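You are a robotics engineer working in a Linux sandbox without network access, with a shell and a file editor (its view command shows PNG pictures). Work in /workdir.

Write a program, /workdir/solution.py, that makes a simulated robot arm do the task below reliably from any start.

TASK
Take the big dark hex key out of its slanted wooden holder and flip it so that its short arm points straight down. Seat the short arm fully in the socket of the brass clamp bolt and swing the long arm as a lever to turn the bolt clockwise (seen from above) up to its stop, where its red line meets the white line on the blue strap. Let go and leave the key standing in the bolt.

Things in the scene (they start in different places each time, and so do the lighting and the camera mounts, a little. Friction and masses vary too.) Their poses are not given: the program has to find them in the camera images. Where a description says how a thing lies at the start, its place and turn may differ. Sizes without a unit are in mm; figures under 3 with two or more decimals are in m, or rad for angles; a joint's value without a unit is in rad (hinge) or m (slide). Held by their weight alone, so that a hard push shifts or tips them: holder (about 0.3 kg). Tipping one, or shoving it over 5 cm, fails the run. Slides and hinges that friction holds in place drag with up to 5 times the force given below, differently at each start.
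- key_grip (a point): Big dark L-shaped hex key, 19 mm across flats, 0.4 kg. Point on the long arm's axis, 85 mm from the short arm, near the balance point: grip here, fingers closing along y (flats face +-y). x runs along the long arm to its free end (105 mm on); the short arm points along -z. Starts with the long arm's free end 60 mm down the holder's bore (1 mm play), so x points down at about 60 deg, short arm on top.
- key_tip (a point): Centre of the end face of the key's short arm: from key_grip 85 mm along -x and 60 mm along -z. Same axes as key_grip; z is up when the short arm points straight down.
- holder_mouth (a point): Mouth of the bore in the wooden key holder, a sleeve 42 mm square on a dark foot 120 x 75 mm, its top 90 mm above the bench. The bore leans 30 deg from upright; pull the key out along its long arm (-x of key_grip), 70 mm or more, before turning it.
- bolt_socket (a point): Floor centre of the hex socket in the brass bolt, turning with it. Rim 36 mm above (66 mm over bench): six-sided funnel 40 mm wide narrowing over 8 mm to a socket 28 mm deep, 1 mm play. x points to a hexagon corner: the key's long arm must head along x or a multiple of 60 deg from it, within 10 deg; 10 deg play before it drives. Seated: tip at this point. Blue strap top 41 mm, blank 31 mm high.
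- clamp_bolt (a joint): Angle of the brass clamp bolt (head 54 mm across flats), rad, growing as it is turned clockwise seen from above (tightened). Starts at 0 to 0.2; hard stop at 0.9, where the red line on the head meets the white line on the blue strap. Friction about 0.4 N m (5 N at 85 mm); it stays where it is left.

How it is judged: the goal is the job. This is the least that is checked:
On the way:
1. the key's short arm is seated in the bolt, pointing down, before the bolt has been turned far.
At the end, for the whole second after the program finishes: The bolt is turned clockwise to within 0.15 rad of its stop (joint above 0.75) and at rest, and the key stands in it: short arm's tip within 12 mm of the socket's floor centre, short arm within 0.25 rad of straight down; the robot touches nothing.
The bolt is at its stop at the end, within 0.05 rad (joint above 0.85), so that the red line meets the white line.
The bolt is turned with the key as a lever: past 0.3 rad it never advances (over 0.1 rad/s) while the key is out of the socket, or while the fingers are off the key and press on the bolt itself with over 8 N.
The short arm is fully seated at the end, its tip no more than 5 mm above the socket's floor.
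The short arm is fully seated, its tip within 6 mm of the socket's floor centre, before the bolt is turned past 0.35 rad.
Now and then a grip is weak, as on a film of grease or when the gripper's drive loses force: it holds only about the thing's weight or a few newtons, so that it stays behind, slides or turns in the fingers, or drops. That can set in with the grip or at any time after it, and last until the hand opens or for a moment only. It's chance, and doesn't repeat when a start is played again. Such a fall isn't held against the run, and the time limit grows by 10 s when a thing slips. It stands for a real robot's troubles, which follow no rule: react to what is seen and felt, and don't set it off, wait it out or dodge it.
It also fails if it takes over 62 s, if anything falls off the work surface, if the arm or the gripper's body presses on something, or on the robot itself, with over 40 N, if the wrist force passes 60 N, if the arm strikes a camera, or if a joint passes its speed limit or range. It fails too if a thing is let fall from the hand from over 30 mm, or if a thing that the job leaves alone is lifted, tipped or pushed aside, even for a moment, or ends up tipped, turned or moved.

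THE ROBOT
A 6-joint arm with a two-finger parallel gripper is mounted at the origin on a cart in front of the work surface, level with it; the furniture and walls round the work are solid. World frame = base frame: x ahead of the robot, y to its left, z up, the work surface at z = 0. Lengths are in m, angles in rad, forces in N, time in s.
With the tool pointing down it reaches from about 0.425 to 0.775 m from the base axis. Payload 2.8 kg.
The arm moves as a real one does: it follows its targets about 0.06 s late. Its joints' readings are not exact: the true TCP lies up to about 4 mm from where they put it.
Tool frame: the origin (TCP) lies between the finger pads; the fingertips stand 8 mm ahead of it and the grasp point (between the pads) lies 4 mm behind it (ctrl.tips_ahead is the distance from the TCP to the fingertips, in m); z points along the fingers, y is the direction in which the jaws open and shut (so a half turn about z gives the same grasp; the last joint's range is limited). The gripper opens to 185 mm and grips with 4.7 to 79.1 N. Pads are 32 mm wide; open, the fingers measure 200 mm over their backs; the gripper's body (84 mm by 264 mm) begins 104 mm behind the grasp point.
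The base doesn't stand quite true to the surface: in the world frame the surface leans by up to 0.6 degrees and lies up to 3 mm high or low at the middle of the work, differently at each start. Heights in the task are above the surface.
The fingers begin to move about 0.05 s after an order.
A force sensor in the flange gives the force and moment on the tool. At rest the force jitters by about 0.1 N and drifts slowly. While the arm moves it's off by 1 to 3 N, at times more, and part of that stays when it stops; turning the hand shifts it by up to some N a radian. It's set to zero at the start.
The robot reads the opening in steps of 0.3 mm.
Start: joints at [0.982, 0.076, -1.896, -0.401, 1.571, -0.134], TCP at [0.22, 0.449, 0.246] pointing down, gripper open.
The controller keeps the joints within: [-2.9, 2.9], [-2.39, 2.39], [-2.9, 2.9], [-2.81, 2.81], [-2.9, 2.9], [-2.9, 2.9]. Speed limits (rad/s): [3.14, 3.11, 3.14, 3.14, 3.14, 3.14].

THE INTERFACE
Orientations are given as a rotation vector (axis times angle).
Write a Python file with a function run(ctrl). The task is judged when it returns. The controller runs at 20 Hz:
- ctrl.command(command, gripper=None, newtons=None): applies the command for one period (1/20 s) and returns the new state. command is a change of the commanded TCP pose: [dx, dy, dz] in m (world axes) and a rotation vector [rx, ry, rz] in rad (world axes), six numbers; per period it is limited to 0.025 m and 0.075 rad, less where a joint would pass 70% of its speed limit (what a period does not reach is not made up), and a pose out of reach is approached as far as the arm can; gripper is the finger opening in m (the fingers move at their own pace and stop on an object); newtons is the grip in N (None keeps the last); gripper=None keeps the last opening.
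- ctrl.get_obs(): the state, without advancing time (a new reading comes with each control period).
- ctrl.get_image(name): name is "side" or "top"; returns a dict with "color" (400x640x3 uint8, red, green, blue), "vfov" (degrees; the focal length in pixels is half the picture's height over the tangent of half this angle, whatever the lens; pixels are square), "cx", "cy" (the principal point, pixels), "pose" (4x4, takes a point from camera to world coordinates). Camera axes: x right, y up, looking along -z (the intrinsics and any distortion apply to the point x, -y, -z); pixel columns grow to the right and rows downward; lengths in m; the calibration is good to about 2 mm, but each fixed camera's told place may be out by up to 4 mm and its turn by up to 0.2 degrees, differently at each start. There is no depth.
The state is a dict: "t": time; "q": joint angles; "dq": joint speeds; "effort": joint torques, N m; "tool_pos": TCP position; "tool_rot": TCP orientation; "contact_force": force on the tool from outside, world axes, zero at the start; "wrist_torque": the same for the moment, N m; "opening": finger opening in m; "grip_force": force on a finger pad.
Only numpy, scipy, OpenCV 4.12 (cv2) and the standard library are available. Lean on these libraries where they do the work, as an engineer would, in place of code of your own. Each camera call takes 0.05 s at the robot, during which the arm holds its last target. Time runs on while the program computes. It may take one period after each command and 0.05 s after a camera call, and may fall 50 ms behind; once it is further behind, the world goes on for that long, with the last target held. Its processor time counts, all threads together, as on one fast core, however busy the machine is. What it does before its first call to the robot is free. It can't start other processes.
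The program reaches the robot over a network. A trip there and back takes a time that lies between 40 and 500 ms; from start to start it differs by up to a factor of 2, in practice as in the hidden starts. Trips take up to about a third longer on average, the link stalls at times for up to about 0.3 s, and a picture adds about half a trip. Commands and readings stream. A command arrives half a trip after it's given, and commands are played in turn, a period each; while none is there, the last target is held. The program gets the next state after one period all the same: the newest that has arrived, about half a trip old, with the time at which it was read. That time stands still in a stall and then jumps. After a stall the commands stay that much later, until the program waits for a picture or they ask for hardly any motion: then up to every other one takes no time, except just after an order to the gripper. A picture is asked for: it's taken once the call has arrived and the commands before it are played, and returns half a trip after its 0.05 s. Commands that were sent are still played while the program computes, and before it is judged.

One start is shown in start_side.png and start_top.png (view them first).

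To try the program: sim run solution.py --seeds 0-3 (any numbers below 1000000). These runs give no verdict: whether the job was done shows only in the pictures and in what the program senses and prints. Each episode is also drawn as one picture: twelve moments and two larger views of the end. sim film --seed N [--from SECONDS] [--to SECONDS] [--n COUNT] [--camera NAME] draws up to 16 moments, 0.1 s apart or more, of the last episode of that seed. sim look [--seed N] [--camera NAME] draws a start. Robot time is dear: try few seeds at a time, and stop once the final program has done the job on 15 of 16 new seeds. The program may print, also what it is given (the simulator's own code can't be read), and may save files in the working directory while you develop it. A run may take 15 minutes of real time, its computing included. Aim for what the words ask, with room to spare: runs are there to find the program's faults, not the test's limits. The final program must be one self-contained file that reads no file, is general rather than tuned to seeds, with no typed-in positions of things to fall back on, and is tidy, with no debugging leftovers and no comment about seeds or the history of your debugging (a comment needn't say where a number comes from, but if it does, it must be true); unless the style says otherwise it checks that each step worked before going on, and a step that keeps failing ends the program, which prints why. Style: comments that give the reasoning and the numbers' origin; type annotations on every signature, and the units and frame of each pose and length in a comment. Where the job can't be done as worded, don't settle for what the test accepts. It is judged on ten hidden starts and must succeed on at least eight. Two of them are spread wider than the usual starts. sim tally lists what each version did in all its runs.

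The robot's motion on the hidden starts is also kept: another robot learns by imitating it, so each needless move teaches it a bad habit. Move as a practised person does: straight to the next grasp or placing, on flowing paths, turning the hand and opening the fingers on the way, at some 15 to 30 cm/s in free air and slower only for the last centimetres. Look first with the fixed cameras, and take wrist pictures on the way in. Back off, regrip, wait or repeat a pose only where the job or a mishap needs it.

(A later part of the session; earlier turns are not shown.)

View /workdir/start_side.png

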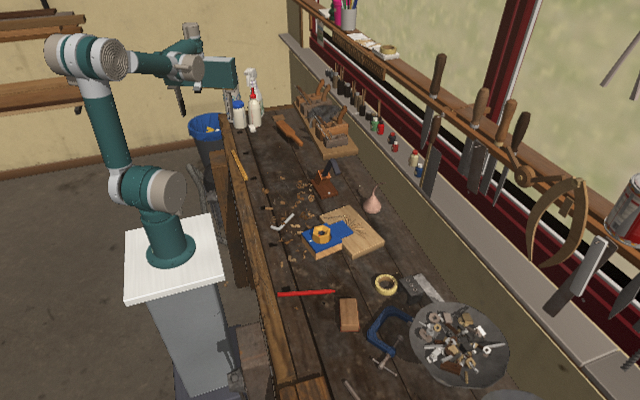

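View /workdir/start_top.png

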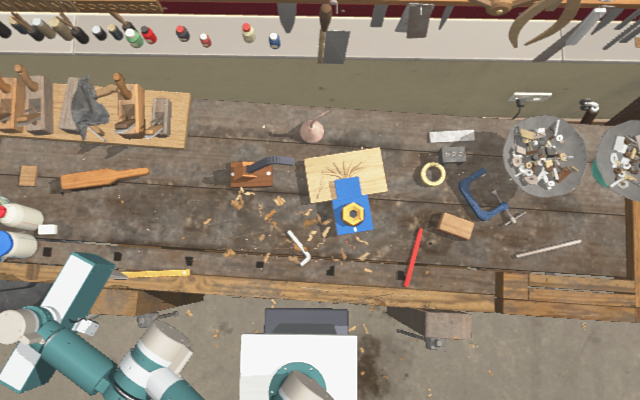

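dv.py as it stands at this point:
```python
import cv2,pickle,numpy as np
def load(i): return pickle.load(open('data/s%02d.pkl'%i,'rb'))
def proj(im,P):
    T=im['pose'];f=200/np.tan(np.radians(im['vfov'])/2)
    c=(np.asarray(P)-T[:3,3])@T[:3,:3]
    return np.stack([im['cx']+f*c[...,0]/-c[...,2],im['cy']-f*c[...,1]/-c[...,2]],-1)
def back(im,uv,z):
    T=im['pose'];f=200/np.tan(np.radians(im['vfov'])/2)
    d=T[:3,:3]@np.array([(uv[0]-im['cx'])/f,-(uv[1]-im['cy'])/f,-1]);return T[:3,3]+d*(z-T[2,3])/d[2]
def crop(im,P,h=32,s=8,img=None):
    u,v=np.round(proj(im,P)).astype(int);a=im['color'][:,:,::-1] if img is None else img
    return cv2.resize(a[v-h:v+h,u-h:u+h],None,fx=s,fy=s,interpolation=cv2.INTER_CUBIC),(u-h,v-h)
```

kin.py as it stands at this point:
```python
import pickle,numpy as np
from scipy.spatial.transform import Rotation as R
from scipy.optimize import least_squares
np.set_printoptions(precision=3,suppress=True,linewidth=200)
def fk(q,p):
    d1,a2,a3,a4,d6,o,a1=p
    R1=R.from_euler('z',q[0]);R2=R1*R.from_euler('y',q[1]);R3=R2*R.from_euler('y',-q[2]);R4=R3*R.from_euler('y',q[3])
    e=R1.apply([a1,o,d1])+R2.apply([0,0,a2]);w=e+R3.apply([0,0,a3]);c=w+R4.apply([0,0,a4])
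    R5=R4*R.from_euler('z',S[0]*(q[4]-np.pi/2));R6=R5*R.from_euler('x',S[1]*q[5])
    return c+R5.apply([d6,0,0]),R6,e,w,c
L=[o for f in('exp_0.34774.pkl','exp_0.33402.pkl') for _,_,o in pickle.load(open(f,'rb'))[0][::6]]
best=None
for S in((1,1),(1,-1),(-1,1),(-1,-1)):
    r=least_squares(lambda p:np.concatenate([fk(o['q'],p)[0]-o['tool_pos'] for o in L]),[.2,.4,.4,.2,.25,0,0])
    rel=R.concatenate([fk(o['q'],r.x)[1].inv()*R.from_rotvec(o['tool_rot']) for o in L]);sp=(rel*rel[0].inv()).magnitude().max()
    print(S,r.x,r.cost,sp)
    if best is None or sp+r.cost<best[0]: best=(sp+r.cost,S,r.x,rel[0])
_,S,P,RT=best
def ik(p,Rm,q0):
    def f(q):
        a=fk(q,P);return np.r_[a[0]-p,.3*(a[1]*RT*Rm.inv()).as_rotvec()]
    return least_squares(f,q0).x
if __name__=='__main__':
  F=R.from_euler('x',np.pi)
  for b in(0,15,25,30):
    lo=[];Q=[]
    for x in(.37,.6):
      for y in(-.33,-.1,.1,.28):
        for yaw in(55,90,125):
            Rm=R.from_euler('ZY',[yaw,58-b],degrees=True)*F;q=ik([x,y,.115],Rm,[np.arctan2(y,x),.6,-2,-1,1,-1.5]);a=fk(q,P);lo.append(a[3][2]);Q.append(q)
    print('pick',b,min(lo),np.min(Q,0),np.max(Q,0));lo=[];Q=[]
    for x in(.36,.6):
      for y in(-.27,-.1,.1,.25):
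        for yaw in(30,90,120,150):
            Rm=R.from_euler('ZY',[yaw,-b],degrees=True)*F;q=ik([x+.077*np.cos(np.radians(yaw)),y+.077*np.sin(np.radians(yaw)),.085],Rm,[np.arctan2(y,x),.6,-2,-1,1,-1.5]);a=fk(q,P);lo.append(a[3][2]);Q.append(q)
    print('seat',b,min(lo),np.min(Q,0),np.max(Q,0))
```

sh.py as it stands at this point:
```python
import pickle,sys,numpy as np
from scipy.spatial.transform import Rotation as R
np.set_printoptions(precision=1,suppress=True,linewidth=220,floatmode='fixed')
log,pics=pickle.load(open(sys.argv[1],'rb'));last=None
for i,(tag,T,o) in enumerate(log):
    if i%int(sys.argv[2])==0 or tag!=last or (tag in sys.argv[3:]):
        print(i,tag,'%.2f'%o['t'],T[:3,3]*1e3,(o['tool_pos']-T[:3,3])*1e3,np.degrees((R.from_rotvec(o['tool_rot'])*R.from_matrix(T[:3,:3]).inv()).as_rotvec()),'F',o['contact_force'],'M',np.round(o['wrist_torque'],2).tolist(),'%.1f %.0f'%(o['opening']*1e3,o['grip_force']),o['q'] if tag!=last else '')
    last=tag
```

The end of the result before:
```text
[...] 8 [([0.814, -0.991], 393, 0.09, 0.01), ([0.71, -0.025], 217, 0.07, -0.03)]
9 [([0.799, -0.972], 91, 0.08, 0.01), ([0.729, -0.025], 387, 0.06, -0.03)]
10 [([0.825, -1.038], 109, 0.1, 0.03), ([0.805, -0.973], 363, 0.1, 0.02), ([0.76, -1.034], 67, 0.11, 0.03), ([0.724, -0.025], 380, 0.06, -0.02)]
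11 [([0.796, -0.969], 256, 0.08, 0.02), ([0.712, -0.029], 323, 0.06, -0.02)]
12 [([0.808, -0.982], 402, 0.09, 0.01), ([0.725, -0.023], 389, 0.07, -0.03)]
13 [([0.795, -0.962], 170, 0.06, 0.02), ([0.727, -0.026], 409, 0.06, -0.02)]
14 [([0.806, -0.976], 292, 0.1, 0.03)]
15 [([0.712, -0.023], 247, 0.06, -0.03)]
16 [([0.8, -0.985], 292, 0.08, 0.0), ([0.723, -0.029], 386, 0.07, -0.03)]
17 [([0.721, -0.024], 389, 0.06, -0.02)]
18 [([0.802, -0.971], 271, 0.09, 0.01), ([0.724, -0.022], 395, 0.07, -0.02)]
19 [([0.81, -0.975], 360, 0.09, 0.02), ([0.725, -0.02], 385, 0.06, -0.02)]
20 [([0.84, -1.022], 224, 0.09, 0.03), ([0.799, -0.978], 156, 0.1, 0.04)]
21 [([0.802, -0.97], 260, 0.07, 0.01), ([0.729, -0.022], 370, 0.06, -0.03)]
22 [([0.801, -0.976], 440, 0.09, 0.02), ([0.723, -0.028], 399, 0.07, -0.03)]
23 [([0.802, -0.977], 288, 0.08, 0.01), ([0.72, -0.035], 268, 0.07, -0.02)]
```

```bash
cd /workdir; cat > solution.py <<'E'
"""Draw the big hex key from its holder, seat it in the clamp bolt and turn the bolt to its stop.

Units are m, rad, N and s. A pose is a 4x4 matrix. Frames:
  world  the robot's base: x ahead, y left, z up, the bench at z = 0.
  key    the task's key_grip: x along the long arm to its free end, short arm along -z.
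  clamp  on the bench under the bolt's axis, x along the strap towards the blank.
  tool   the TCP: z along the fingers, y the way the jaws move.

Both fixed cameras are used by fitting the outlines of known shapes. They are made to agree
at the bolt, so that the key in the hand can be lined up with the socket whatever the errors
of the cameras and the arm. The last millimetres and the stop are found by feel.
"""
from __future__ import annotations

from dataclasses import dataclass
from itertools import product
from typing import Any, Callable, Optional, Sequence

import cv2
import numpy as np
from scipy.ndimage import convolve1d, map_coordinates
from scipy.optimize import least_squares
from scipy.spatial.transform import Rotation

Array = np.ndarray
Step = Optional[Callable[[], Any]]  # the next stage of the job, None when it is done

# Sizes from the task (m, rad).
KEY_WIDTH = 0.019
KEY_END = 0.105                            # free end of the long arm, key x
KEY_TIP = np.array([-0.085, 0.0, -0.060])  # end of the short arm, key frame
BORE_DEPTH = 0.060
RIM_Z, FLOOR_Z = 0.066, 0.030              # the socket's rim and floor above the bench
FUNNEL_DEPTH = 0.008
BOLT_STOP = 0.9
BOLT_PLAY = np.radians(10)

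# Sizes measured in the camera pictures (m, rad).
KEY_BEND = 0.016                # radius of the elbow's centre line
STOWED_Z = 0.116                # height of the key's origin in the holder
STOWED_PITCH = np.radians(58)   # the key sags 2 degrees in the bore's play
MOUTH_X = KEY_END - BORE_DEPTH  # where the stowed key leaves the bore, key x

# The arm (m), fitted to its joint and TCP readings.
SHOULDER_Z, UPPER_ARM, FOREARM, WRIST_LINK, HAND, SIDE_OFFSET = 0.264, 0.364, 0.278, 0.212, 0.272, 0.067
SENSOR_BEHIND = 0.225  # force sensor behind the TCP, from the ratio of moment to force in contact
JOINT_RANGE = np.array([2.9, 2.39, 2.9, 2.81, 2.9, 2.9])

PERIOD = 0.05
GRIP_FORCE = 79.0  # all there is: the pads must resist the key's twisting while it is seated
GRIP_X = -0.008    # key x of the grip: near the balance point, which the short arm puts at -0.012
GRIP_DEPTH = 0.012  # the key's axis lies this far behind the TCP, well inside the pads
OPEN = 0.065        # leaves over 20 mm on either side of the key
FAST, NEAR = 0.27, 0.10  # m/s in free air, and close to things
UP = np.array([0.0, 0.0, 1.0])
WORK_AREA = np.array([[0.30, -0.48], [0.80, 0.48]])  # world x, y: the bench within reach


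class Failure(Exception):
    """A step cannot be completed; the message says why."""


# ---------------------------------------------------------------- geometry

def pose(position: Sequence[float], yaw: float = 0.0, pitch: float = 0.0, roll: float = 0.0) -> Array:
    """Pose from a position and turns about z, then the new y, then the new x."""
    result = np.eye(4)
    result[:3, :3] = Rotation.from_euler("ZYX", [yaw, pitch, roll]).as_matrix()
    result[:3, 3] = position
    return result


def place(frame: Array, points: Array) -> Array:
    """Points given in a frame, expressed in that frame's parent."""
    return np.asarray(points) @ frame[:3, :3].T + frame[:3, 3]


def heading(frame: Array) -> float:
    """Direction of a frame's x axis, seen from above."""
    return float(np.arctan2(frame[1, 0], frame[0, 0]))


def wrap(angle: float, span: float = 2 * np.pi) -> float:
    """The angle brought within half a span of zero."""
    return (angle + span / 2) % span - span / 2


def hexagon(across_flats: float) -> Array:
    """Corners of a hexagon that has one on its first axis."""
    angles = np.arange(6) * np.pi / 3
    return across_flats / np.sqrt(3) * np.c_[np.cos(angles), np.sin(angles)]


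def key_shape(end: float = KEY_END, tip: float = KEY_TIP[2]) -> list[Array]:
    """Convex pieces of the key (key frame), from x = end on the long arm to z = tip on the short."""
    corners = hexagon(KEY_WIDTH - 0.001)  # it looks 1 mm slimmer: edge pixels take the background's hue
    bend = [(KEY_TIP[0] + KEY_BEND * (1 - np.sin(a)), KEY_BEND * (np.cos(a) - 1), a)
            for a in np.linspace(0, np.pi / 2, 4)]
    rings = [np.c_[x - corners[:, 0] * np.sin(a), corners[:, 1], z + corners[:, 0] * np.cos(a)]
             for x, z, a in [(end, 0.0, 0.0), *bend, (KEY_TIP[0], tip, np.pi / 2)]]
    return [np.vstack(pair) for pair in zip(rings, rings[1:])]


def key_spine(end: float = KEY_END) -> Array:
    """Points along the key's centre line (key frame), the long arm up to x = end."""
    return np.vstack([np.linspace([end - 0.005, 0, 0], [-0.072, 0, 0], 12),
                      np.linspace([KEY_TIP[0], 0, -0.013], KEY_TIP + 0.005 * UP, 6)])


def upright_key(tip: Array, yaw: float) -> Array:
    """World pose of the key with its short arm straight down and its tip at a world point."""
    return pose(tip, yaw) @ pose(-KEY_TIP)


# The strap's plate and tongue (widths and lengths measured in the pictures), and the top of
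# the bolt's head; clamp frame.
STRAP = [np.array(list(product((-0.05, 0.05), (-0.05, 0.05), (0.031, 0.041)))),
         np.array(list(product((0.05, 0.105), (-0.035, 0.035), (0.031, 0.041))))]
HEAD_TOP = [np.c_[hexagon(0.054), np.full(6, RIM_Z)]]


# ---------------------------------------------------------------- seeing

def sample(image: Array, pixels: Array) -> Array:
    """Image values at fractional (column, row) positions."""
    return map_coordinates(image, [pixels[..., 1], pixels[..., 0]], order=1, mode="nearest")


class View:
    """One picture, with its camera and maps (0 to 1) of the colours that matter."""

    def __init__(self, shot: dict[str, Any], shift: Array) -> None:
        """shift (m, world) corrects the camera's told place."""
        colour = shot["color"].astype(np.float32)
        self.axes = shot["pose"][:3, :3]
        self.position = shot["pose"][:3, 3] + shift
        self.focal = colour.shape[0] / 2 / np.tan(np.radians(shot["vfov"]) / 2)
        self.centre = np.array([shot["cx"], shot["cy"]])
        # Log ratios of the channels ignore shadows; taking off the bench's removes the light's tint.
        logs = np.log(colour + 8)
        grid = np.array(list(product(np.linspace(0.35, 0.75, 25), np.linspace(-0.3, 0.3, 25), [0.0])))
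        self.blueness, self.redness = (
            ratio - np.median(sample(ratio, self.project(grid)))
            for ratio in (logs[..., 2] - logs[..., 0], logs[..., 0] - logs[..., 1]))
        # In the pictures the key is 0.3 to 0.4 bluer than the bench, the strap over 1.
        self.key = np.interp(self.blueness, [0, 0.28, 0.5, 0.8], [0, 1, 1, 0]).astype(np.float32)
        self.strap = np.clip(self.blueness, 0, 1)
        self.brass = colour[..., 0] / 160  # the head's lit top has about 160 more red than the strap
        # Key-coloured bars about as wide as the key (6 px), but not large grey areas.
        self.bars = cv2.GaussianBlur(self.key, (0, 0), 1.5) - cv2.blur(self.key, (21, 21))

    def project(self, points: Array) -> Array:
        """Pixels of world points."""
        local = (points - self.position) @ self.axes
        return self.centre + self.focal * local[..., :2] * [1, -1] / -local[..., 2:]

    def lift(self, pixels: Array, height: float) -> Array:
        """World points at the given height that are seen at these pixels."""
        flat = (pixels - self.centre) / self.focal
        rays = np.c_[flat[:, 0], -flat[:, 1], -np.ones(len(flat))] @ self.axes.T
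        return self.position + rays * (height - self.position[2]) / rays[:, 2:]

    def find(self, mask: Array, height: float) -> Array:
        """World points, at the given height, of the mask's pixels that lie in the work area."""
        points = self.lift(np.argwhere(mask)[:, ::-1], height)
        return points[np.all((points[:, :2] > WORK_AREA[0]) & (points[:, :2] < WORK_AREA[1]), axis=1)]

    def outline(self, shape: list[Array], frame: Array) -> tuple[Array, Array]:
        """Points on a shape's silhouette (its own frame) and their outward normals (pixels)."""
        hulls, points, normals = [], [], []
        for piece in shape:
            pixels = self.project(place(frame, piece)).astype(np.float32)
            order = cv2.convexHull(pixels, returnPoints=False)[:, 0]
            sides = np.roll(pixels[order], -1, axis=0) - pixels[order]
            lengths = np.linalg.norm(sides, axis=1) + 1e-6
            outward = np.c_[sides[:, 1], -sides[:, 0]] / lengths[:, None]
            hulls.append((outward, np.sum(pixels[order] * outward, axis=1)))
            for start, end, length, normal in zip(piece[order], np.roll(piece[order], -1, axis=0), lengths, outward):
                count = int(length / 1.5)
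                points.extend(start + (end - start) * (i + 0.5) / count for i in range(count))
                normals.extend([normal] * count)
        points, normals = np.array(points), np.array(normals)
        beside = self.project(place(frame, points)) + normals
        free = np.all([(beside @ outward.T - offsets).max(axis=1) > 0 for outward, offsets in hulls], axis=0)
        return points[free], normals[free]


def find_edges(image: Array, pixels: Array, normals: Array, reach: float) -> tuple[Array, Array]:
    """Where the image falls most steeply within reach (px) along each normal, and by how much."""
    steps = np.arange(-reach - 1, reach + 1.01, 0.25)
    profiles = sample(image, pixels[:, None] + steps[:, None] * normals[:, None])
    falls, steps = profiles[:, :-8] - profiles[:, 8:], steps[4:-4]  # over 2 px
    strongest = falls.max(axis=1, keepdims=True)
    peak = steps[np.argmax(falls * (1 - 0.3 * (steps / reach) ** 2), axis=1)]  # nearer edges first
    weights = np.clip(falls - strongest / 2, 0, None) * (abs(steps - peak[:, None]) <= 1.25) + 1e-9
    return pixels + normals * (weights @ steps / weights.sum(axis=1))[:, None], strongest[:, 0]


def fit(targets: Sequence[tuple[View, Array]], shape: list[Array], frame_of: Callable[[Array], Array],
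        count: int, reaches: Sequence[float] = (4, 2.5, 2)) -> tuple[Array, float]:
    """Fit a shape's outline to the edges in colour maps.

    frame_of turns count parameters, all zero at the first guess, into the shape's world pose.
    Returns the pose and the share of the outline that lies within 1 px of an edge.
    """
    parameters, share = np.zeros(count), 0.0
    for reach in reaches:
        frame, matches, total = frame_of(parameters), [], 0
        for view, image in targets:
            points, normals = view.outline(shape, frame)
            edges, strength = find_edges(image, view.project(place(frame, points)), normals, reach)
            clear = strength > 0.3  # hidden stretches have no edge
            matches.append((view, points[clear], normals[clear], edges[clear]))
            total += len(points)
        if sum(len(match[1]) for match in matches) < 0.15 * total:
            return frame, 0.0

        def misses(trial: Array) -> Array:
            """Distances (px) from the outline to its edges."""
            moved = frame_of(trial)
            return np.concatenate([np.sum((v.project(place(moved, p)) - e) * n, axis=1) for v, p, n, e in matches])

        result = least_squares(misses, parameters, loss="cauchy", f_scale=reach / 5, x_scale="jac", max_nfev=8)
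        parameters, share = result.x, float(np.sum(abs(result.fun) < 1) / total)
    return frame_of(parameters), share


def best_key_pose(views: Sequence[View], frames: Array, end: float = KEY_END) -> Array:
    """Of many world poses, the one whose centre line runs most along key-coloured bars."""
    points = np.einsum("nij,kj->nki", frames[:, :3, :3], key_spine(end)) + frames[:, None, :3, 3]
    return frames[np.argmax(sum(sample(view.bars, view.project(points)).mean(axis=1) for view in views))]


def fit_key(views: Sequence[View], shape: list[Array], frame_of: Callable[[Array], Array],
            count: int) -> tuple[Array, float]:
    """Fit the key's outline in both pictures at once."""
    return fit([(view, view.key) for view in views], shape, frame_of, count)


def find_resting_key(views: Sequence[View], rest: Array, end: float) -> tuple[Array, float]:
    """Search the bench for the key, given its height and lean as the pose rest.

    end is the key x up to which the long arm shows. Returns the world pose and the fit's share.
    """
    top = views[0]
    anchor = place(rest, [-0.060, 0, 0])  # a point of the long arm that always shows
    bars = top.bars > 0.3
    bars[1::2], bars[:, 1::2] = False, False  # every other pixel (5 mm) is fine enough
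    spots = top.find(bars, anchor[2])
    if not len(spots):
        return rest, 0.0
    turned = np.array([pose([0, 0, 0], yaw) @ pose(-anchor) @ rest for yaw in np.radians(range(0, 360, 6))])
    frames = np.tile(turned, (len(spots), 1, 1))
    frames[:, :3, 3] += np.repeat(spots, len(turned), axis=0)
    guess = best_key_pose(views, frames, end)
    centre = guess[:3, 3]
    return fit_key(views, key_shape(end), lambda p: pose(centre + p[:3], p[3]) @ pose(-centre) @ guess, 4)


def find_held_key(views: Sequence[View], expected: Array) -> tuple[Array, float]:
    """World pose of the key between the pads, and the fit's share.

    The pads fix its y axis, but it may have slid and turned about y from the expected pose.
    """
    def refine(guess: Array) -> tuple[Array, float]:
        """Fit position and the turn about y."""
        return fit_key(views, key_shape(), lambda p: guess @ pose(p[:3], pitch=p[3]), 4)

    slides = np.array([pose([x, 0, z]) for x, z in product(np.arange(-0.06, 0.091, 0.005), np.arange(-0.02, 0.041, 0.005))])
    turns = np.array([expected @ pose([0, 0, 0], pitch=pitch) for pitch in np.radians(range(-100, 101, 4))])
    searched = best_key_pose(views, (turns[:, None] @ slides).reshape(-1, 4, 4))
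    return max(refine(expected), refine(searched), key=lambda found: found[1])


def find_standing_key(views: Sequence[View], floor: Array) -> tuple[Array, float]:
    """World pose of a key standing in the socket whose floor centre is given, and the fit's share."""
    frames = [pose(floor + rise * UP, yaw, pitch) @ pose(-KEY_TIP) for rise, yaw, pitch in
              product(np.arange(0, 0.031, 0.005), np.radians(range(0, 360, 4)), np.radians([0, 5, 10, 20]))]
    guess = best_key_pose(views, np.array(frames))
    tip = place(guess, KEY_TIP)
    shape = key_shape(tip=KEY_TIP[2] + RIM_Z - tip[2])
    return fit_key(views, shape, lambda p: pose(p[0] * UP) @ guess @ pose(KEY_TIP, *p[1:]) @ pose(-KEY_TIP), 4)


def find_strap(view: View, guess: Array) -> Array:
    """World pose of the clamp as one camera sees it."""
    frame, share = fit([(view, view.strap)], STRAP, lambda p: guess @ pose([p[0], p[1], 0], p[2]), 3, (6, 4, 2.5, 2))
    if share < 0.5:
        raise Failure("the blue strap's outline was not recognised")
    return frame


def guess_strap(top: View) -> Array:
    """Rough world pose of the clamp from the largest strap-blue patch."""
    count, labels = cv2.connectedComponents((top.strap > 0.75).astype(np.uint8))
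    largest = np.argsort(np.bincount(labels.ravel())[1:])[::-1][:6] + 1
    points = max((top.find(labels == label, 0.041) for label in largest), key=len, default=np.empty((0, 3)))
    if len(points) < 400:  # the whole strap covers 1200 px
        raise Failure("the blue strap was not found")
    offsets = points - points.mean(axis=0)
    along = np.linalg.svd(offsets, full_matrices=False)[2][0]
    reach = offsets @ along
    width = np.linalg.norm(np.cross(offsets, along), axis=1)
    along *= -np.sign(reach[width > 0.04].mean())  # the plate is the wide end
    # The bolt's hole moves the patch's centroid to 27 mm from the bolt.
    return pose((points.mean(axis=0) - 0.027 * along) * [1, 1, 0], np.arctan2(along[1], along[0]))


def find_oil_can(top: View) -> list[Array]:
    """World position of the copper oil can, if there is one: the only tall thing within the lever's reach."""
    pink = (top.redness > 0.03) & (top.redness < 0.2) & (top.redness + top.blueness > -0.01)
    density = cv2.blur(pink.astype(np.float32), (17, 17))  # a square that fits in its 65 mm body
    points = top.find(density > 0.6, 0.02)
    return [np.median(points, axis=0)] if len(points) else []


# ---------------------------------------------------------------- moving

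FINGERS_DOWN = np.diag([1.0, -1.0, -1.0, 1.0])  # a half turn about x


def joints(tools: Array) -> Array:
    """Joint angles for a stack of world tool poses, in the arm's starting posture; NaN if out of reach."""
    fingers = tools[:, :3, 2]
    centre = tools[:, :3, 3] - HAND * fingers
    with np.errstate(invalid="ignore"):
        base = np.arctan2(centre[:, 1], centre[:, 0]) - np.arcsin(SIDE_OFFSET / np.hypot(centre[:, 0], centre[:, 1]))
        outward = np.c_[np.cos(base), np.sin(base), 0 * base]
        sideways = np.cross(UP, outward)
        link = np.cross(fingers, sideways)
        link /= np.linalg.norm(link, axis=1, keepdims=True)
        wrist = centre - WRIST_LINK * link
        out, high = np.sum(wrist * outward, axis=1), wrist[:, 2] - SHOULDER_Z
        elbow = np.arccos((out ** 2 + high ** 2 - UPPER_ARM ** 2 - FOREARM ** 2) / (2 * UPPER_ARM * FOREARM))
    shoulder = np.arctan2(out, high) - np.arctan2(FOREARM * np.sin(elbow), UPPER_ARM + FOREARM * np.cos(elbow))
    return np.c_[base, shoulder, -elbow,
                 np.arctan2(np.sum(link * outward, axis=1), link[:, 2]) - shoulder - elbow,
                 np.arccos(-np.sum(fingers * sideways, axis=1)),
                 np.arctan2(-np.sum(tools[:, :3, 1] * link, axis=1), np.sum(tools[:, :3, 0] * link, axis=1))]


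def joint_margin(tools: Sequence[Array]) -> float:
    """The least room (rad) that any joint has to its limit in these tool poses; negative if none."""
    return float(np.nan_to_num(JOINT_RANGE - abs(joints(np.array(tools))), nan=-1.0).min())


def to_vector(tool: Array) -> Array:
    """A tool pose as position, yaw, pitch and roll (zero for fingers down).

    Yaw is counted so that going linearly between two such vectors keeps the last joint in range.
    """
    angles = Rotation.from_matrix((tool @ FINGERS_DOWN)[:3, :3]).as_euler("ZYX")
    base, *_, last = np.nan_to_num(joints(tool[None])[0])
    angles[0] = base - last + wrap(angles[0] - base + last)
    return np.r_[tool[:3, 3], angles]


def to_tools(vectors: Array) -> Array:
    """The tool poses for a stack of vectors."""
    tools = np.tile(np.eye(4), (len(vectors), 1, 1))
    tools[:, :3, :3] = Rotation.from_euler("ZYX", vectors[:, 3:]).as_matrix()
    tools[:, :3, 3] = vectors[:, :3]
    return tools @ FINGERS_DOWN


def leg(start: Array, end: Array) -> Array:
    """Vectors along the straight line between two, bowed out only where it would cut close to the base."""
    along = np.linspace(0, 1, 31)[:, None]
    line = start + along * (end - start)
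    radii = np.hypot(line[:, 0], line[:, 1])
    dip = min(radii[0], radii[-1], 0.44) - radii.min()  # within 0.425 m the arm folds onto itself
    if dip > 0.01:
        line[:, :2] += 4 * along * (1 - along) * dip * line[15, :2] / radii[15]
    return line


class Arm:
    """The controller, with the commanded tool pose kept in self.target (world)."""

    def __init__(self, ctrl: Any) -> None:
        """Start from the pose that the arm reports."""
        self.ctrl = ctrl
        self.state = ctrl.get_obs()
        self.target = self.tool

    @property
    def tool(self) -> Array:
        """The tool's world pose as last read."""
        result = pose(self.state["tool_pos"])
        result[:3, :3] = Rotation.from_rotvec(self.state["tool_rot"]).as_matrix()
        return result

    @property
    def wrench(self) -> Array:
        """Force (N) and moment about the sensor (N m), world axes."""
        return np.r_[self.state["contact_force"], self.state["wrist_torque"]]

    @property
    def holding(self) -> bool:
        """Whether the fingers are still held apart by the key."""
        return self.state["opening"] > 0.6 * KEY_WIDTH

    @property
    def firm(self) -> bool:
        """Whether the pads lie on the key's flats with most of the force ordered."""
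        return abs(self.state["opening"] - KEY_WIDTH) < 0.0025 and self.state["grip_force"] > GRIP_FORCE / 2

    def step(self, target: Array, opening: Optional[float] = None) -> None:
        """Command a tool pose, and perhaps a finger opening, for one period."""
        turn = Rotation.from_matrix(target[:3, :3] @ self.target[:3, :3].T).as_rotvec()
        self.state = self.ctrl.command(np.r_[target[:3, 3] - self.target[:3, 3], turn],
                                       gripper=opening, newtons=None if opening is None else GRIP_FORCE)
        self.target = target

    def wait(self, done: Callable[[], bool], limit: float, opening: Optional[float] = None) -> bool:
        """Hold still, after an order to the fingers if one is given, until done() or for limit s."""
        for tick in range(round(limit / PERIOD)):
            self.step(self.target, opening if tick == 0 else None)
            if done():
                return True
        return False

    def rest_wrench(self) -> Array:
        """The wrench averaged over two periods, as the zero for the contact that follows."""
        first = self.wrench
        self.step(self.target)
        return (first + self.wrench) / 2

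    def move(self, *legs: tuple[Array, float], opening: Optional[float] = None,
             alarm: Optional[Callable[[], bool]] = None) -> bool:
        """Flow through (tool pose, speed in m/s) legs. Returns False if alarm() made it stop short."""
        path, times = [to_vector(self.target)], [0.0]
        for tool, speed in legs:
            line = leg(path[-1], to_vector(tool))
            angles = joints(to_tools(line))
            if not np.all(abs(angles) < JOINT_RANGE):
                raise Failure("the way to the next pose leaves the arm's range")
            change = np.diff(line, axis=0)
            # Turns stay under the controller's 1.5 rad/s and joints under its 2.2 rad/s, so that
            # no command is cut short.
            durations = np.max([np.linalg.norm(change[:, :3], axis=1) / speed,
                                np.linalg.norm(change[:, 3:], axis=1) / min(1.25, 5 * speed),
                                abs(np.diff(angles, axis=0)).max(axis=1) / 1.7], axis=0)
            path.extend(line[1:])
            times.extend(times[-1] + np.cumsum(durations + 1e-6))
        # Averaging over 0.35 s rounds the corners and eases the start and the stop.
        window = np.hanning(9)[1:-1]
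        ticks = np.arange(-2, times[-1] / PERIOD + 4) * PERIOD
        vectors = np.array([np.interp(ticks, times, column) for column in np.transpose(path)]).T
        vectors = convolve1d(vectors, window / window.sum(), axis=0, mode="nearest")
        for tick, tool in enumerate(to_tools(vectors)):
            self.step(tool, opening if tick == 0 else None)
            if alarm and alarm():
                velocity = vectors[tick] - vectors[max(tick - 1, 0)]
                for braking in to_tools(vectors[tick] + np.outer([0.6, 0.85], velocity)):
                    self.step(braking)
                return False
        return True

    def close(self) -> bool:
        """Close on the key; True once it is held firmly."""
        return self.wait(lambda: self.firm, 1.2, opening=0.0)

    def release(self) -> None:
        """Open until the pads are clear of the key."""
        if not self.wait(lambda: self.state["opening"] > 0.04, 2.0, opening=OPEN):
            raise Failure("the fingers do not open")


# ---------------------------------------------------------------- the job

def grasp(tilt: float, reverse: bool) -> Array:
    """Tool pose in the key frame: leaning by tilt towards the elbow, half turned if reverse."""
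    return pose([GRIP_X, 0, 0], pitch=-tilt) @ pose(-GRIP_DEPTH * UP, np.pi * reverse) @ FINGERS_DOWN


def backed_off(tool: Array, distance: float) -> Array:
    """The tool pose drawn back along the fingers."""
    return tool @ pose(-distance * UP)


@dataclass
class Plan:
    """How the key is held and which way its long arm swings."""

    grasp: Array  # tool pose in the key frame
    start: float  # world heading of the long arm when it is seated
    stop: float   # and when the bolt meets its stop


class Job:
    """The stages of the task. Each returns the stage that is to follow."""

    PULL = BORE_DEPTH + 0.025  # the free end comes 25 mm clear of the bore
    HOVER = 0.016              # tip above the rim for the look before seating; twice the worst error

    def __init__(self, ctrl: Any) -> None:
        """Look at the scene and plan."""
        self.arm = Arm(ctrl)
        self.shifts = {"top": np.zeros(3), "side": np.zeros(3)}
        views = self.look()
        self.locate_bolt(views)
        self.key = self.locate_stowed_key(views)  # world pose of the key where it last rested
        # Upright things that the lever must miss: world position and radius (m).
        self.obstacles = [(place(self.key, [MOUTH_X, 0, 0]), 0.03)] + [(can, 0.03) for can in find_oil_can(views[0])]
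        self.plan = self.choose_plan()
        self.held = self.plan.grasp  # tool pose in the key frame, as last seen
        self.unloaded = np.zeros(6)  # the wrench with the key held clear of everything

    def look(self) -> list[View]:
        """Take the top and the side picture."""
        shots = {name: self.arm.ctrl.get_image(name) for name in self.shifts}
        self.arm.state = self.arm.ctrl.get_obs()
        return [View(shots[name], shift) for name, shift in self.shifts.items()]

    def locate_bolt(self, views: list[View]) -> None:
        """Find the socket and the bolt's angle, and shift both cameras so that they agree on them."""
        top, side = views
        from_top = find_strap(top, guess_strap(top))
        from_side = find_strap(side, from_top)
        head, share = fit([(top, top.brass)], HEAD_TOP, lambda p: from_top @ pose([p[0], p[1], 0], p[2] - 0.1),
                          3, (2, 1.5, 1.5, 1.5))
        if share < 0.4:
            raise Failure("the bolt's head was not recognised")
        # A corner of the head lies along the strap at angle 0, and the bolt starts within 0.2 of that.
        self.bolt_angle = wrap(heading(from_top) - heading(head), np.pi / 3)
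        self.corner = heading(head)
        # The side camera looks along y at a slant, so it counts for less in y.
        centre = from_top[:3, 3] + (from_side[:3, 3] - from_top[:3, 3]) * [0.5, 0.25, 0]
        self.floor = centre + FLOOR_Z * UP
        for name, view, seen in zip(self.shifts, views, (from_top, from_side)):
            self.shifts[name] = centre - seen[:3, 3]
            view.position += self.shifts[name]

    def locate_stowed_key(self, views: list[View]) -> Array:
        """World pose of the key in its holder."""
        key, share = find_resting_key(views, pose(STOWED_Z * UP, pitch=STOWED_PITCH), MOUTH_X)
        if share < 0.5:
            raise Failure("the key was not found in its holder")
        return key

    def choose_plan(self) -> Plan:
        """Of the grasps and the socket's six headings, the pair with enough room and the least turning.

        Leaning the hand on the key shares the 58 degree flip between pick and seat, which keeps
        the wrist high and away from its singular pose at both.
        """
        sweep = BOLT_STOP - self.bolt_angle + BOLT_PLAY
        options = []
        for sixth in range(6):
            start = self.corner + sixth * np.pi / 3
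            keys = [upright_key(self.floor, yaw) for yaw in np.linspace(start, start - sweep - 0.1, 12)]
            swept = np.vstack([place(key, key_spine(KEY_END + 0.005)) for key in keys])
            gap = min(np.linalg.norm((swept - spot)[:, :2], axis=1).min() - radius - KEY_WIDTH / 2
                      for spot, radius in self.obstacles)
            for tilt, reverse in product(np.radians([15, 25, 33]), (False, True)):
                hold = grasp(tilt, reverse)
                tools = [self.arm.target] + [key @ hold for key in (self.key, self.key @ pose([-self.PULL, 0, 0]), *keys)]
                turning = abs(np.diff([to_vector(tool)[3] for tool in tools[:4]])).sum()
                # Less than 0.25 rad of joint room or 20 mm of gap soon outweighs any turning.
                margin = joint_margin(tools)
                cost = (turning + abs(tilt - np.radians(25))
                        + 20 * max(0.0, 0.25 - margin) + 200 * max(0.0, 0.02 - gap))
                if margin > 0.05 and gap > 0:
                    options.append((cost, Plan(hold, start, start - sweep)))
        if not options:
            raise Failure("there is no room to swing the key within the arm's reach")
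        return min(options, key=lambda option: option[0])[1]

    def see_held_key(self) -> Optional[Array]:
        """Look at the key in the hand and update self.held. Returns its world pose, or None if unseen."""
        views = self.look()
        key, share = find_held_key(views, self.arm.tool @ np.linalg.inv(self.held))
        if share < 0.25 or not self.arm.holding:
            return None
        self.held = np.linalg.inv(key) @ self.arm.tool
        return key

    def draw(self) -> Step:
        """Grip the key in its holder and pull it out along the bore."""
        arm, self.held = self.arm, self.plan.grasp
        grip = self.key @ self.held
        arm.move((backed_off(grip, 0.08), FAST), (backed_off(grip, 0.025), 0.18), (grip, NEAR), opening=OPEN)
        if not arm.close():
            raise Failure("no firm grip")
        arm.move((self.key @ pose([-self.PULL, 0, 0]) @ self.held, 0.13))
        key = self.see_held_key()
        if key is None or place(np.linalg.inv(self.key) @ key, [KEY_END, 0, 0])[0] > MOUTH_X - 0.01:
            raise Failure("stayed behind")
        return self.carry

    def carry(self) -> Step:
        """Flip the key on the way to the bolt, and stop with its tip just above the funnel."""
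        arm = self.arm
        above = [upright_key(self.floor + (RIM_Z - FLOOR_Z + height) * UP, self.plan.start) @ self.held
                 for height in (0.05, self.HOVER)]
        if not arm.move((above[0], FAST), (above[1], 0.12), alarm=lambda: not arm.holding):
            raise Failure("dropped")
        return self.aim

    def aim(self) -> Step:
        """See where the key really is, relative to the socket and in the hand."""
        if self.see_held_key() is None:
            raise Failure("unseen at hover")
        return self.seat

    def seat(self) -> Step:
        """Lower the short arm into the socket, yielding sideways, until it presses on the floor."""
        arm = self.arm
        self.unloaded = arm.rest_wrench()
        sag = arm.tool[:3, 3] - arm.target[:3, 3]  # the readings' steady offset from the target
        seated = pose(-sag) @ upright_key(self.floor, self.plan.start) @ self.held
        rim = RIM_Z - FLOOR_Z
        arm.move((pose((rim - 0.001) * UP) @ seated, 0.06))
        force, pressing = np.zeros(3), 0
        for _ in range(round(8 / PERIOD)):
            force += 0.5 * ((arm.wrench - self.unloaded)[:3] - force)
            ordered, height = arm.target[2, 3] - seated[2, 3], arm.tool[2, 3] - sag[2] - seated[2, 3]
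            pressing = pressing + 1 if force[2] > 6 and height < 0.004 else 0
            if pressing >= 2:
                return self.turn
            if not arm.firm or height < -0.006:
                break
            # The arm gives about 12 N per mm and answers 0.2 s late, so contacts are met slowly,
            # the target never runs far ahead of the readings, and forces are followed gently.
            in_bore = 0.004 < ordered < rim - FUNNEL_DEPTH - 0.003
            free_speed, lead = (0.022, 0.005) if in_bore else (0.010, 0.0025)
            descent = free_speed * np.clip((6 - force[2]) / 3, 0, 1) + 0.0003 * (8 - force[2])
            if height - ordered > lead:
                descent = min(descent, 0.0)
            arm.step(pose(PERIOD * np.r_[np.clip(0.0006 * force[:2], -0.006, 0.006), -descent]) @ arm.target)
        raise Failure("seat failed")

    def swing(self, speed: float, lever_share: float) -> float:
        """One period of clockwise swing (rad/s) about the socket. Returns the bolt's resisting torque (N m).

        The hand yields to every force but the one that delivers lever_share of that torque
        through the long arm; the pads alone are prised open by 2.5 N m.
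        """
        arm = self.arm
        # The pads centre the key, so a sideways offset in self.held is an error of the arm, not the grip.
        tip_in_tool = place(np.linalg.inv(self.held), KEY_TIP) * [1, 0, 1]
        load = arm.wrench - self.unloaded
        axis = place(arm.tool, tip_in_tool)
        torque = load[5] + np.cross(place(arm.tool, -SENSOR_BEHIND * UP) - axis, load[:3])[2]
        lever = (arm.tool[:3, 3] - axis) * [1, 1, 0]
        wanted = lever_share * torque * np.cross(UP, lever) / (lever @ lever) + 6 * UP  # 6 N keeps it seated
        give = np.clip((load[:3] - wanted) * [0.0004, 0.0004, 0.00015], -0.008, 0.008)
        pivot = place(arm.target, tip_in_tool)
        arm.step(pose(pivot + PERIOD * give, -speed * PERIOD) @ pose(-pivot) @ arm.target)
        return float(torque)

    def turn(self) -> Step:
        """Swing the long arm clockwise until the stop is felt where it should be."""
        arm, to_key = self.arm, np.linalg.inv(self.held)
        torques, speed = [], 0.0
        for _ in range(round(10 / PERIOD)):
            ordered, left = (wrap(heading(tool @ to_key) - self.plan.stop) for tool in (arm.target, arm.tool))
            # Brisk at first, then creeping, so that the stop is met with little more than the friction.
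            wanted = np.interp(ordered, [0.02, 0.2], [0.11, 0.5])
            if left - ordered > 0.03 + 0.3 * wanted:  # the readings have stalled
                wanted = 0.0
            speed += np.clip(wanted - speed, -0.15, 0.1)
            torque = self.swing(speed, 0.6)
            if left > 0.08:
                torques.append(torque)
            friction = np.median(torques[-8:]) if torques else 2.0
            if left < 0.08 and torque > friction + 0.7:
                return self.let_go
            if not arm.firm or left < -0.2 or torque > 3.5:
                break
        raise Failure("turn failed")

    def let_go(self) -> Step:
        """Ease off the lever within the socket's play, open, withdraw and check that the key stands."""
        arm = self.arm
        for speed in (0.0, -0.15, -0.3, -0.3, -0.3, -0.15):
            self.swing(speed, 0.0)
        arm.release()
        arm.move((pose(0.06 * UP) @ arm.target, 0.18))
        key, share = find_standing_key(self.look(), self.floor)
        if share < 0.25 or place(key, KEY_TIP)[2] > FLOOR_Z + 0.005:
            raise Failure("not standing")
        return None


def run(ctrl: Any) -> None:
    """Do the job, and print why if it has to be given up."""
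    try:
        stage = Job(ctrl).draw
        while stage:
            stage = stage()
        print("Done: the bolt is at its stop and the key stands in it.")
    except Failure as failure:
        print(f"Stopped: {failure}.")
E
cat > off.py <<'E'
from solution import *; from dv import load
import time,pickle
np.set_printoptions(precision=3,suppress=True,linewidth=200)
log,pics=pickle.load(open('exp_0.34774.pkl','rb'))
class C:
    def __init__(s,d): s.d=d
    def get_obs(s): return log[0][2]
    def get_image(s,n): return s.d[n]
E=[]
for _,_,o in log[::10]:
    a=Arm(C(0));a.state=o;E.append(joints(a.tool[None])[0]-o['q'])
print(abs(np.array(E)).max(0))
for i in range(24):
    t=time.process_time();j=Job(C(load(i)));p=j.plan
    print(i,j.floor,'%.2f'%j.bolt_angle,j.key[:3,3],'%.0f'%np.degrees(heading(j.key)),'start %.0f'%np.degrees(p.start),p.grasp[:3,0],[o[0][:2] for o in j.obstacles[1:]],'%.2f'%(time.process_time()-t))
E
OMP_NUM_THREADS=1 python3 off.py
```

```text
[0.    0.001 0.001 0.002 0.    0.   ]
0 [ 0.449 -0.145  0.03 ] 0.13 [0.509 0.237 0.117] 113 start 98 [0.906 0.    0.423] [array([ 0.726, -0.026])] 0.22
1 [0.476 0.152 0.03 ] 0.16 [ 0.541 -0.138  0.115] 100 start 125 [0.906 0.    0.423] [array([ 0.725, -0.023])] 0.20
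2 [0.549 0.179 0.03 ] 0.01 [ 0.515 -0.171  0.112] 97 start 119 [0.906 0.    0.423] [array([ 0.727, -0.023])] 0.20
3 [0.479 0.068 0.03 ] 0.15 [ 0.497 -0.234  0.115] 96 start 100 [0.906 0.    0.423] [array([ 0.725, -0.031])] 0.22
4 [ 0.468 -0.187  0.03 ] 0.05 [0.572 0.173 0.117] 89 start 100 [0.906 0.    0.423] [array([ 0.722, -0.026])] 0.19
5 [0.481 0.121 0.03 ] 0.20 [ 0.397 -0.231  0.109] 74 start 46 [0.906 0.    0.423] [array([ 0.721, -0.025])] 0.22
6 [ 0.439 -0.233  0.03 ] 0.19 [0.547 0.221 0.117] 98 start 97 [0.906 0.    0.423] [array([ 0.728, -0.024])] 0.22
7 [0.562 0.175 0.03 ] 0.10 [ 0.415 -0.203  0.113] 84 start 112 [0.906 0.    0.423] [array([ 0.725, -0.025])] 0.22
8 [ 0.582 -0.215  0.03 ] 0.07 [0.5   0.165 0.114] 99 start -5 [0.906 0.    0.423] [array([ 0.724, -0.028])] 0.22
9 [0.473 0.198 0.03 ] 0.03 [ 0.428 -0.305  0.116] 83 start 73 [0.906 0.    0.423] [array([ 0.723, -0.024])] 0.21
10 [0.476 0.087 0.03 ] 0.05 [ 0.578 -0.222  0.114] 94 start 98 [0.906 0.    0.423] [array([ 0.723, -0.022])] 0.20
11 [0.4   0.213 0.03 ] 0.03 [ 0.419 -0.113  0.115] 90 start 69 [0.906 0.    0.423] [array([ 0.72 , -0.027])] 0.21
12 [0.57  0.194 0.03 ] 0.03 [ 0.515 -0.278  0.117] 79 start 55 [0.906 0.    0.423] [array([ 0.721, -0.024])] 0.19
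13 [ 0.423 -0.077  0.03 ] 0.09 [0.457 0.143 0.117] 86 start 62 [0.906 0.    0.423] [array([ 0.725, -0.025])] 0.18
14 [0.45 0.15 0.03] 0.02 [ 0.455 -0.133  0.118] 96 start 69 [0.906 0.    0.423] [array([ 0.721, -0.023])] 0.18
15 [ 0.444 -0.115  0.03 ] 0.16 [0.52  0.098 0.116] 98 start 100 [0.906 0.    0.423] [array([ 0.719, -0.024])] 0.20
16 [0.526 0.172 0.03 ] 0.10 [ 0.582 -0.083  0.117] 116 start 105 [0.906 0.    0.423] [array([ 0.725, -0.028])] 0.18
17 [0.461 0.193 0.03 ] 0.13 [ 0.451 -0.208  0.115] 88 start 112 [0.906 0.    0.423] [array([ 0.721, -0.026])] 0.18
18 [0.49  0.203 0.03 ] 0.10 [ 0.43  -0.144  0.112] 100 start 113 [0.906 0.    0.423] [array([ 0.725, -0.02 ])] 0.18
19 [0.384 0.215 0.03 ] 0.13 [ 0.515 -0.177  0.115] 97 start 110 [0.906 0.    0.423] [array([ 0.726, -0.022])] 0.20
20 [0.405 0.136 0.03 ] 0.02 [ 0.517 -0.144  0.119] 116 start 120 [0.906 0.    0.423] [array([ 0.725, -0.026])] 0.23
Traceback (most recent call last):
  File "/workdir/off.py", line 14, in <module>
    t=time.process_time();j=Job(C(load(i)));p=j.plan
                            ~~~^^^^^^^^^^^^
  File "/workdir/solution.py", line 502, in __init__
    self.locate_bolt(views)
    ~~~~~~~~~~~~~~~~^^^^^^^
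  File "/workdir/solution.py", line 520, in locate_bolt
    from_side = find_strap(side, from_top)
  File "/workdir/solution.py", line 289, in find_strap
    raise Failure("the blue strap's outline was not recognised")
solution.Failure: the blue strap's outline was not recognised
```

```bash
cd /workdir; python3 - <<'E'
s=open('solution.py').read()
s=s.replace('''    frame, share = fit([(view, view.strap)], STRAP, lambda p: guess @ pose([p[0], p[1], 0], p[2]), 3, (6, 4, 2.5, 2))
''','''    # The cameras can disagree by 15 mm, too much for the fit: first slide the guess to where
    # points on a 3 px margin inside the outline are blue and those outside are not.
    points, normals = view.outline(STRAP, guess)
    slides = np.array(list(product(np.arange(-0.024, 0.025, 0.003), np.arange(-0.024, 0.025, 0.003), [0.0])))
    pixels = view.project(place(guess, points) + slides[:, None])
    contrast = sample(view.strap, pixels - 1.5 * normals) - sample(view.strap, pixels + 1.5 * normals)
    start = pose(slides[np.argmax(contrast.sum(axis=1))]) @ guess
    frame, share = fit([(view, view.strap)], STRAP, lambda p: start @ pose([p[0], p[1], 0], p[2]), 3)
''').replace("points on a 3 px margin inside the outline are blue and those outside are not.","the picture is blue just inside the outline and not just outside.")
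open('solution.py','w').write(s)
E
OMP_NUM_THREADS=1 python3 off.py | tail -4
mkdir -p runs; cat > devtail.py <<'E'


import pickle as _pk, sys as _sys, traceback as _tb
_run=run
_L={'log':[],'pics':[],'ev':[]}
def _w(name):
    f=globals()[name]
    def g(*a,**k):
        r=f(*a,**k);_L['pics'][-1].setdefault('fit',[]).append((name,r));return r
    globals()[name]=g
for _n in('find_held_key','find_standing_key','find_resting_key'): _w(_n)
_J=[]
_init=Job.__init__
def _i(self,c): _J.append(self);_init(self,c)
Job.__init__=_i
class _C:
    def __init__(s,c): s.c=c;s.tips_ahead=c.tips_ahead
    def tag(s):
        f=_sys._getframe();n='?'
        while f and f.f_code.co_name!='run': n=f.f_code.co_name;f=f.f_back
        return n
    def get_obs(s): return s.c.get_obs()
    def get_image(s,n):
        im=s.c.get_image(n)
        if n=='top': _L['pics'].append({'tag':s.tag()})
        _L['pics'][-1][n]=im;_L['pics'][-1]['obs']=s.c.get_obs();return im
    def command(s,c,gripper=None,newtons=None):
        o=s.c.command(c,gripper=gripper,newtons=newtons);t=s.tag()
        if not _L['ev'] or _L['ev'][-1][0]!=t:_L['ev'].append((t,round(o['t'],1)))
        _L['log'].append((t,_J[0].arm.target,o));return o
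def run(ctrl):
    np.set_printoptions(precision=1,suppress=True,linewidth=200)
    try: _run(_C(ctrl))
    except Exception: print(_tb.format_exc())
    j=_J[0];name='/workdir/runs/%.5f.pkl'%_L['pics'][0]['top']['pose'][0,3]
    print(name,_L['ev'],'end %.1f'%ctrl.get_obs()['t'])
    s=''
    for p in _L['pics'][1:]:
        for n,(k,q) in p.get('fit',[]):
            if n=='find_held_key':
                T=pose(p['obs']['tool_pos']);T[:3,:3]=Rotation.from_rotvec(p['obs']['tool_rot']).as_matrix();d=j.plan.grasp@np.linalg.inv(T)@k
                s+=' | %s held %s %.1fdeg q%.2f'%(p['tag'],d[:3,3]*1e3,np.degrees(np.arctan2(d[0,2],d[2,2])),q)
            else: s+=' | %s %s tip %s q%.2f'%(p['tag'],n[5:9],(place(k,KEY_TIP)-j.floor)*1e3,q)
    print(s)
    _L['job']={k:v for k,v in j.__dict__.items() if k not in('arm','plan')};_L['job'].update(j.plan.__dict__)
    _pk.dump(_L,open(name,'wb'))
    if j.arm.state['opening']>.04 and _L['ev'][-1][0]=='let_go':
        T=j.arm.target;j.arm.ctrl=ctrl;p=T[:3,3];a=np.arctan2(p[1],p[0])
        try:
            j.arm.move((pose([0,0,.08])@T,.3),(pose([0,0,.1],.6)@T,.4))
            v=j.look()[0];c=find_strap(v,guess_strap(v))
            h,q=fit([(v,v.brass)],HEAD_TOP,lambda p:c@pose([0,0,0],p[0]-.87),1,(2,1.5,1.5,1.5))
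            print('bolt angle %.3f q %.2f'%(wrap(heading(c)-heading(h)),q))
        except Exception as e: print('nocheck',e)
E
cat > go.sh <<'E'
cat solution.py devtail.py $2 > dev.py; sim run dev.py --seeds $1 > log 2>&1
python3 - <<'P'
import re,os
t=open('log').read()
for b in re.split(r'(?=^seed \d+:)',t,flags=re.M):
    m=re.search(r'seed (\d+):.*?(/workdir/runs/\S+)',b,re.S)
    if m: os.replace(m[2],'runs/s%s.pkl'%m[1])
print(re.sub(r'/workdir/runs/\S+|  printed:\n|\(forces smoothed[^)]*\)|seed \d+ drawn.*\n','',t))
P
E
sed -i "s/log,pics=pickle.load(open(sys.argv\[1\],'rb'))/log=pickle.load(open('runs\/s%s.pkl'%sys.argv[1],'rb'))['log']/" sh.py
time bash go.sh 0-3
```

```text
20 [0.405 0.136 0.03 ] 0.02 [ 0.517 -0.144  0.119] 116 start 120 [0.906 0.    0.423] [array([ 0.725, -0.026])] 0.21
21 [ 0.409 -0.109  0.03 ] 0.05 [0.501 0.122 0.113] 71 start 45 [0.906 0.    0.423] [array([ 0.725, -0.023])] 0.19
22 [0.481 0.131 0.03 ] 0.09 [ 0.494 -0.105  0.115] 98 start 113 [0.906 0.    0.423] [array([ 0.724, -0.027])] 0.19
23 [ 0.46 -0.23  0.03] 0.15 [0.55  0.127 0.116] 82 start 92 [0.906 0.    0.423] [array([ 0.725, -0.028])] 0.17
seed 0: ran (16.86 s, 0.58 s of it while the program computed)
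  peaks : {'wrist_N': 19.54, 'joint_speed': 0.41}
    Done: the bolt is at its stop and the key stands in it.
     [('draw', 0.4), ('carry', 4.5), ('seat', 6.5), ('turn', 9.4), ('let_go', 12.3)] end 13.9
     | draw held [-0.8 -3.5 -1.3] -0.5deg q0.78 | aim held [-3.5 -0.9 -0.9] 1.7deg q0.54 | let_go stan tip [-0.   0.   3.9] q0.74
    nocheck the blue strap's outline was not recognised
seed 1: ran (19.17 s, 0.56 s of it while the program computed)
  peaks : {'wrist_N': 18.48, 'joint_speed': 0.38}
    Stopped: not standing.
     [('draw', 0.5), ('carry', 5.7), ('seat', 8.4), ('turn', 11.5), ('let_go', 14.4)] end 16.1
     | draw held [ 2.1  0.1 -1.4] 0.1deg q0.65 | aim held [ 1.9 -3.3 -3.8] 1.0deg q0.54 | let_go stan tip [ 0.   0.  10.3] q0.61
    bolt angle 0.893 q 0.88
seed 2: ran (19.63 s, 0.57 s of it while the program computed)
  peaks : {'wrist_N': 10.89, 'joint_speed': 0.34}
    Stopped: not standing.
     [('draw', 0.5), ('carry', 5.9), ('seat', 8.7), ('turn', 11.6), ('let_go', 14.9)] end 16.4
     | draw held [ 0.4 -4.4 -1.4] -0.3deg q0.65 | aim held [-0.3 -7.  -2.6] 1.8deg q0.52 | let_go stan tip [ 0.   0.  18.6] q0.57
    bolt angle 0.724 q 0.67
seed 3: ran (20.68 s, 0.57 s of it while the program computed)
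  peaks : {'wrist_N': 22.91, 'joint_speed': 0.4}
    Done: the bolt is at its stop and the key stands in it.
     [('draw', 0.5), ('carry', 6.1), ('seat', 8.8), ('turn', 12.3), ('let_go', 15.4)] end 17.6
     | draw held [ 2.8  0.6 -1.3] -0.4deg q0.60 | aim held [-2.  -1.4  4.7] -1.6deg q0.55 | let_go stan tip [-0.   0.   3.6] q0.66
    nocheck the blue strap's outline was not recognised
4 run


real	0m48.368s
user	0m0.057s
sys	0m0.030s
```

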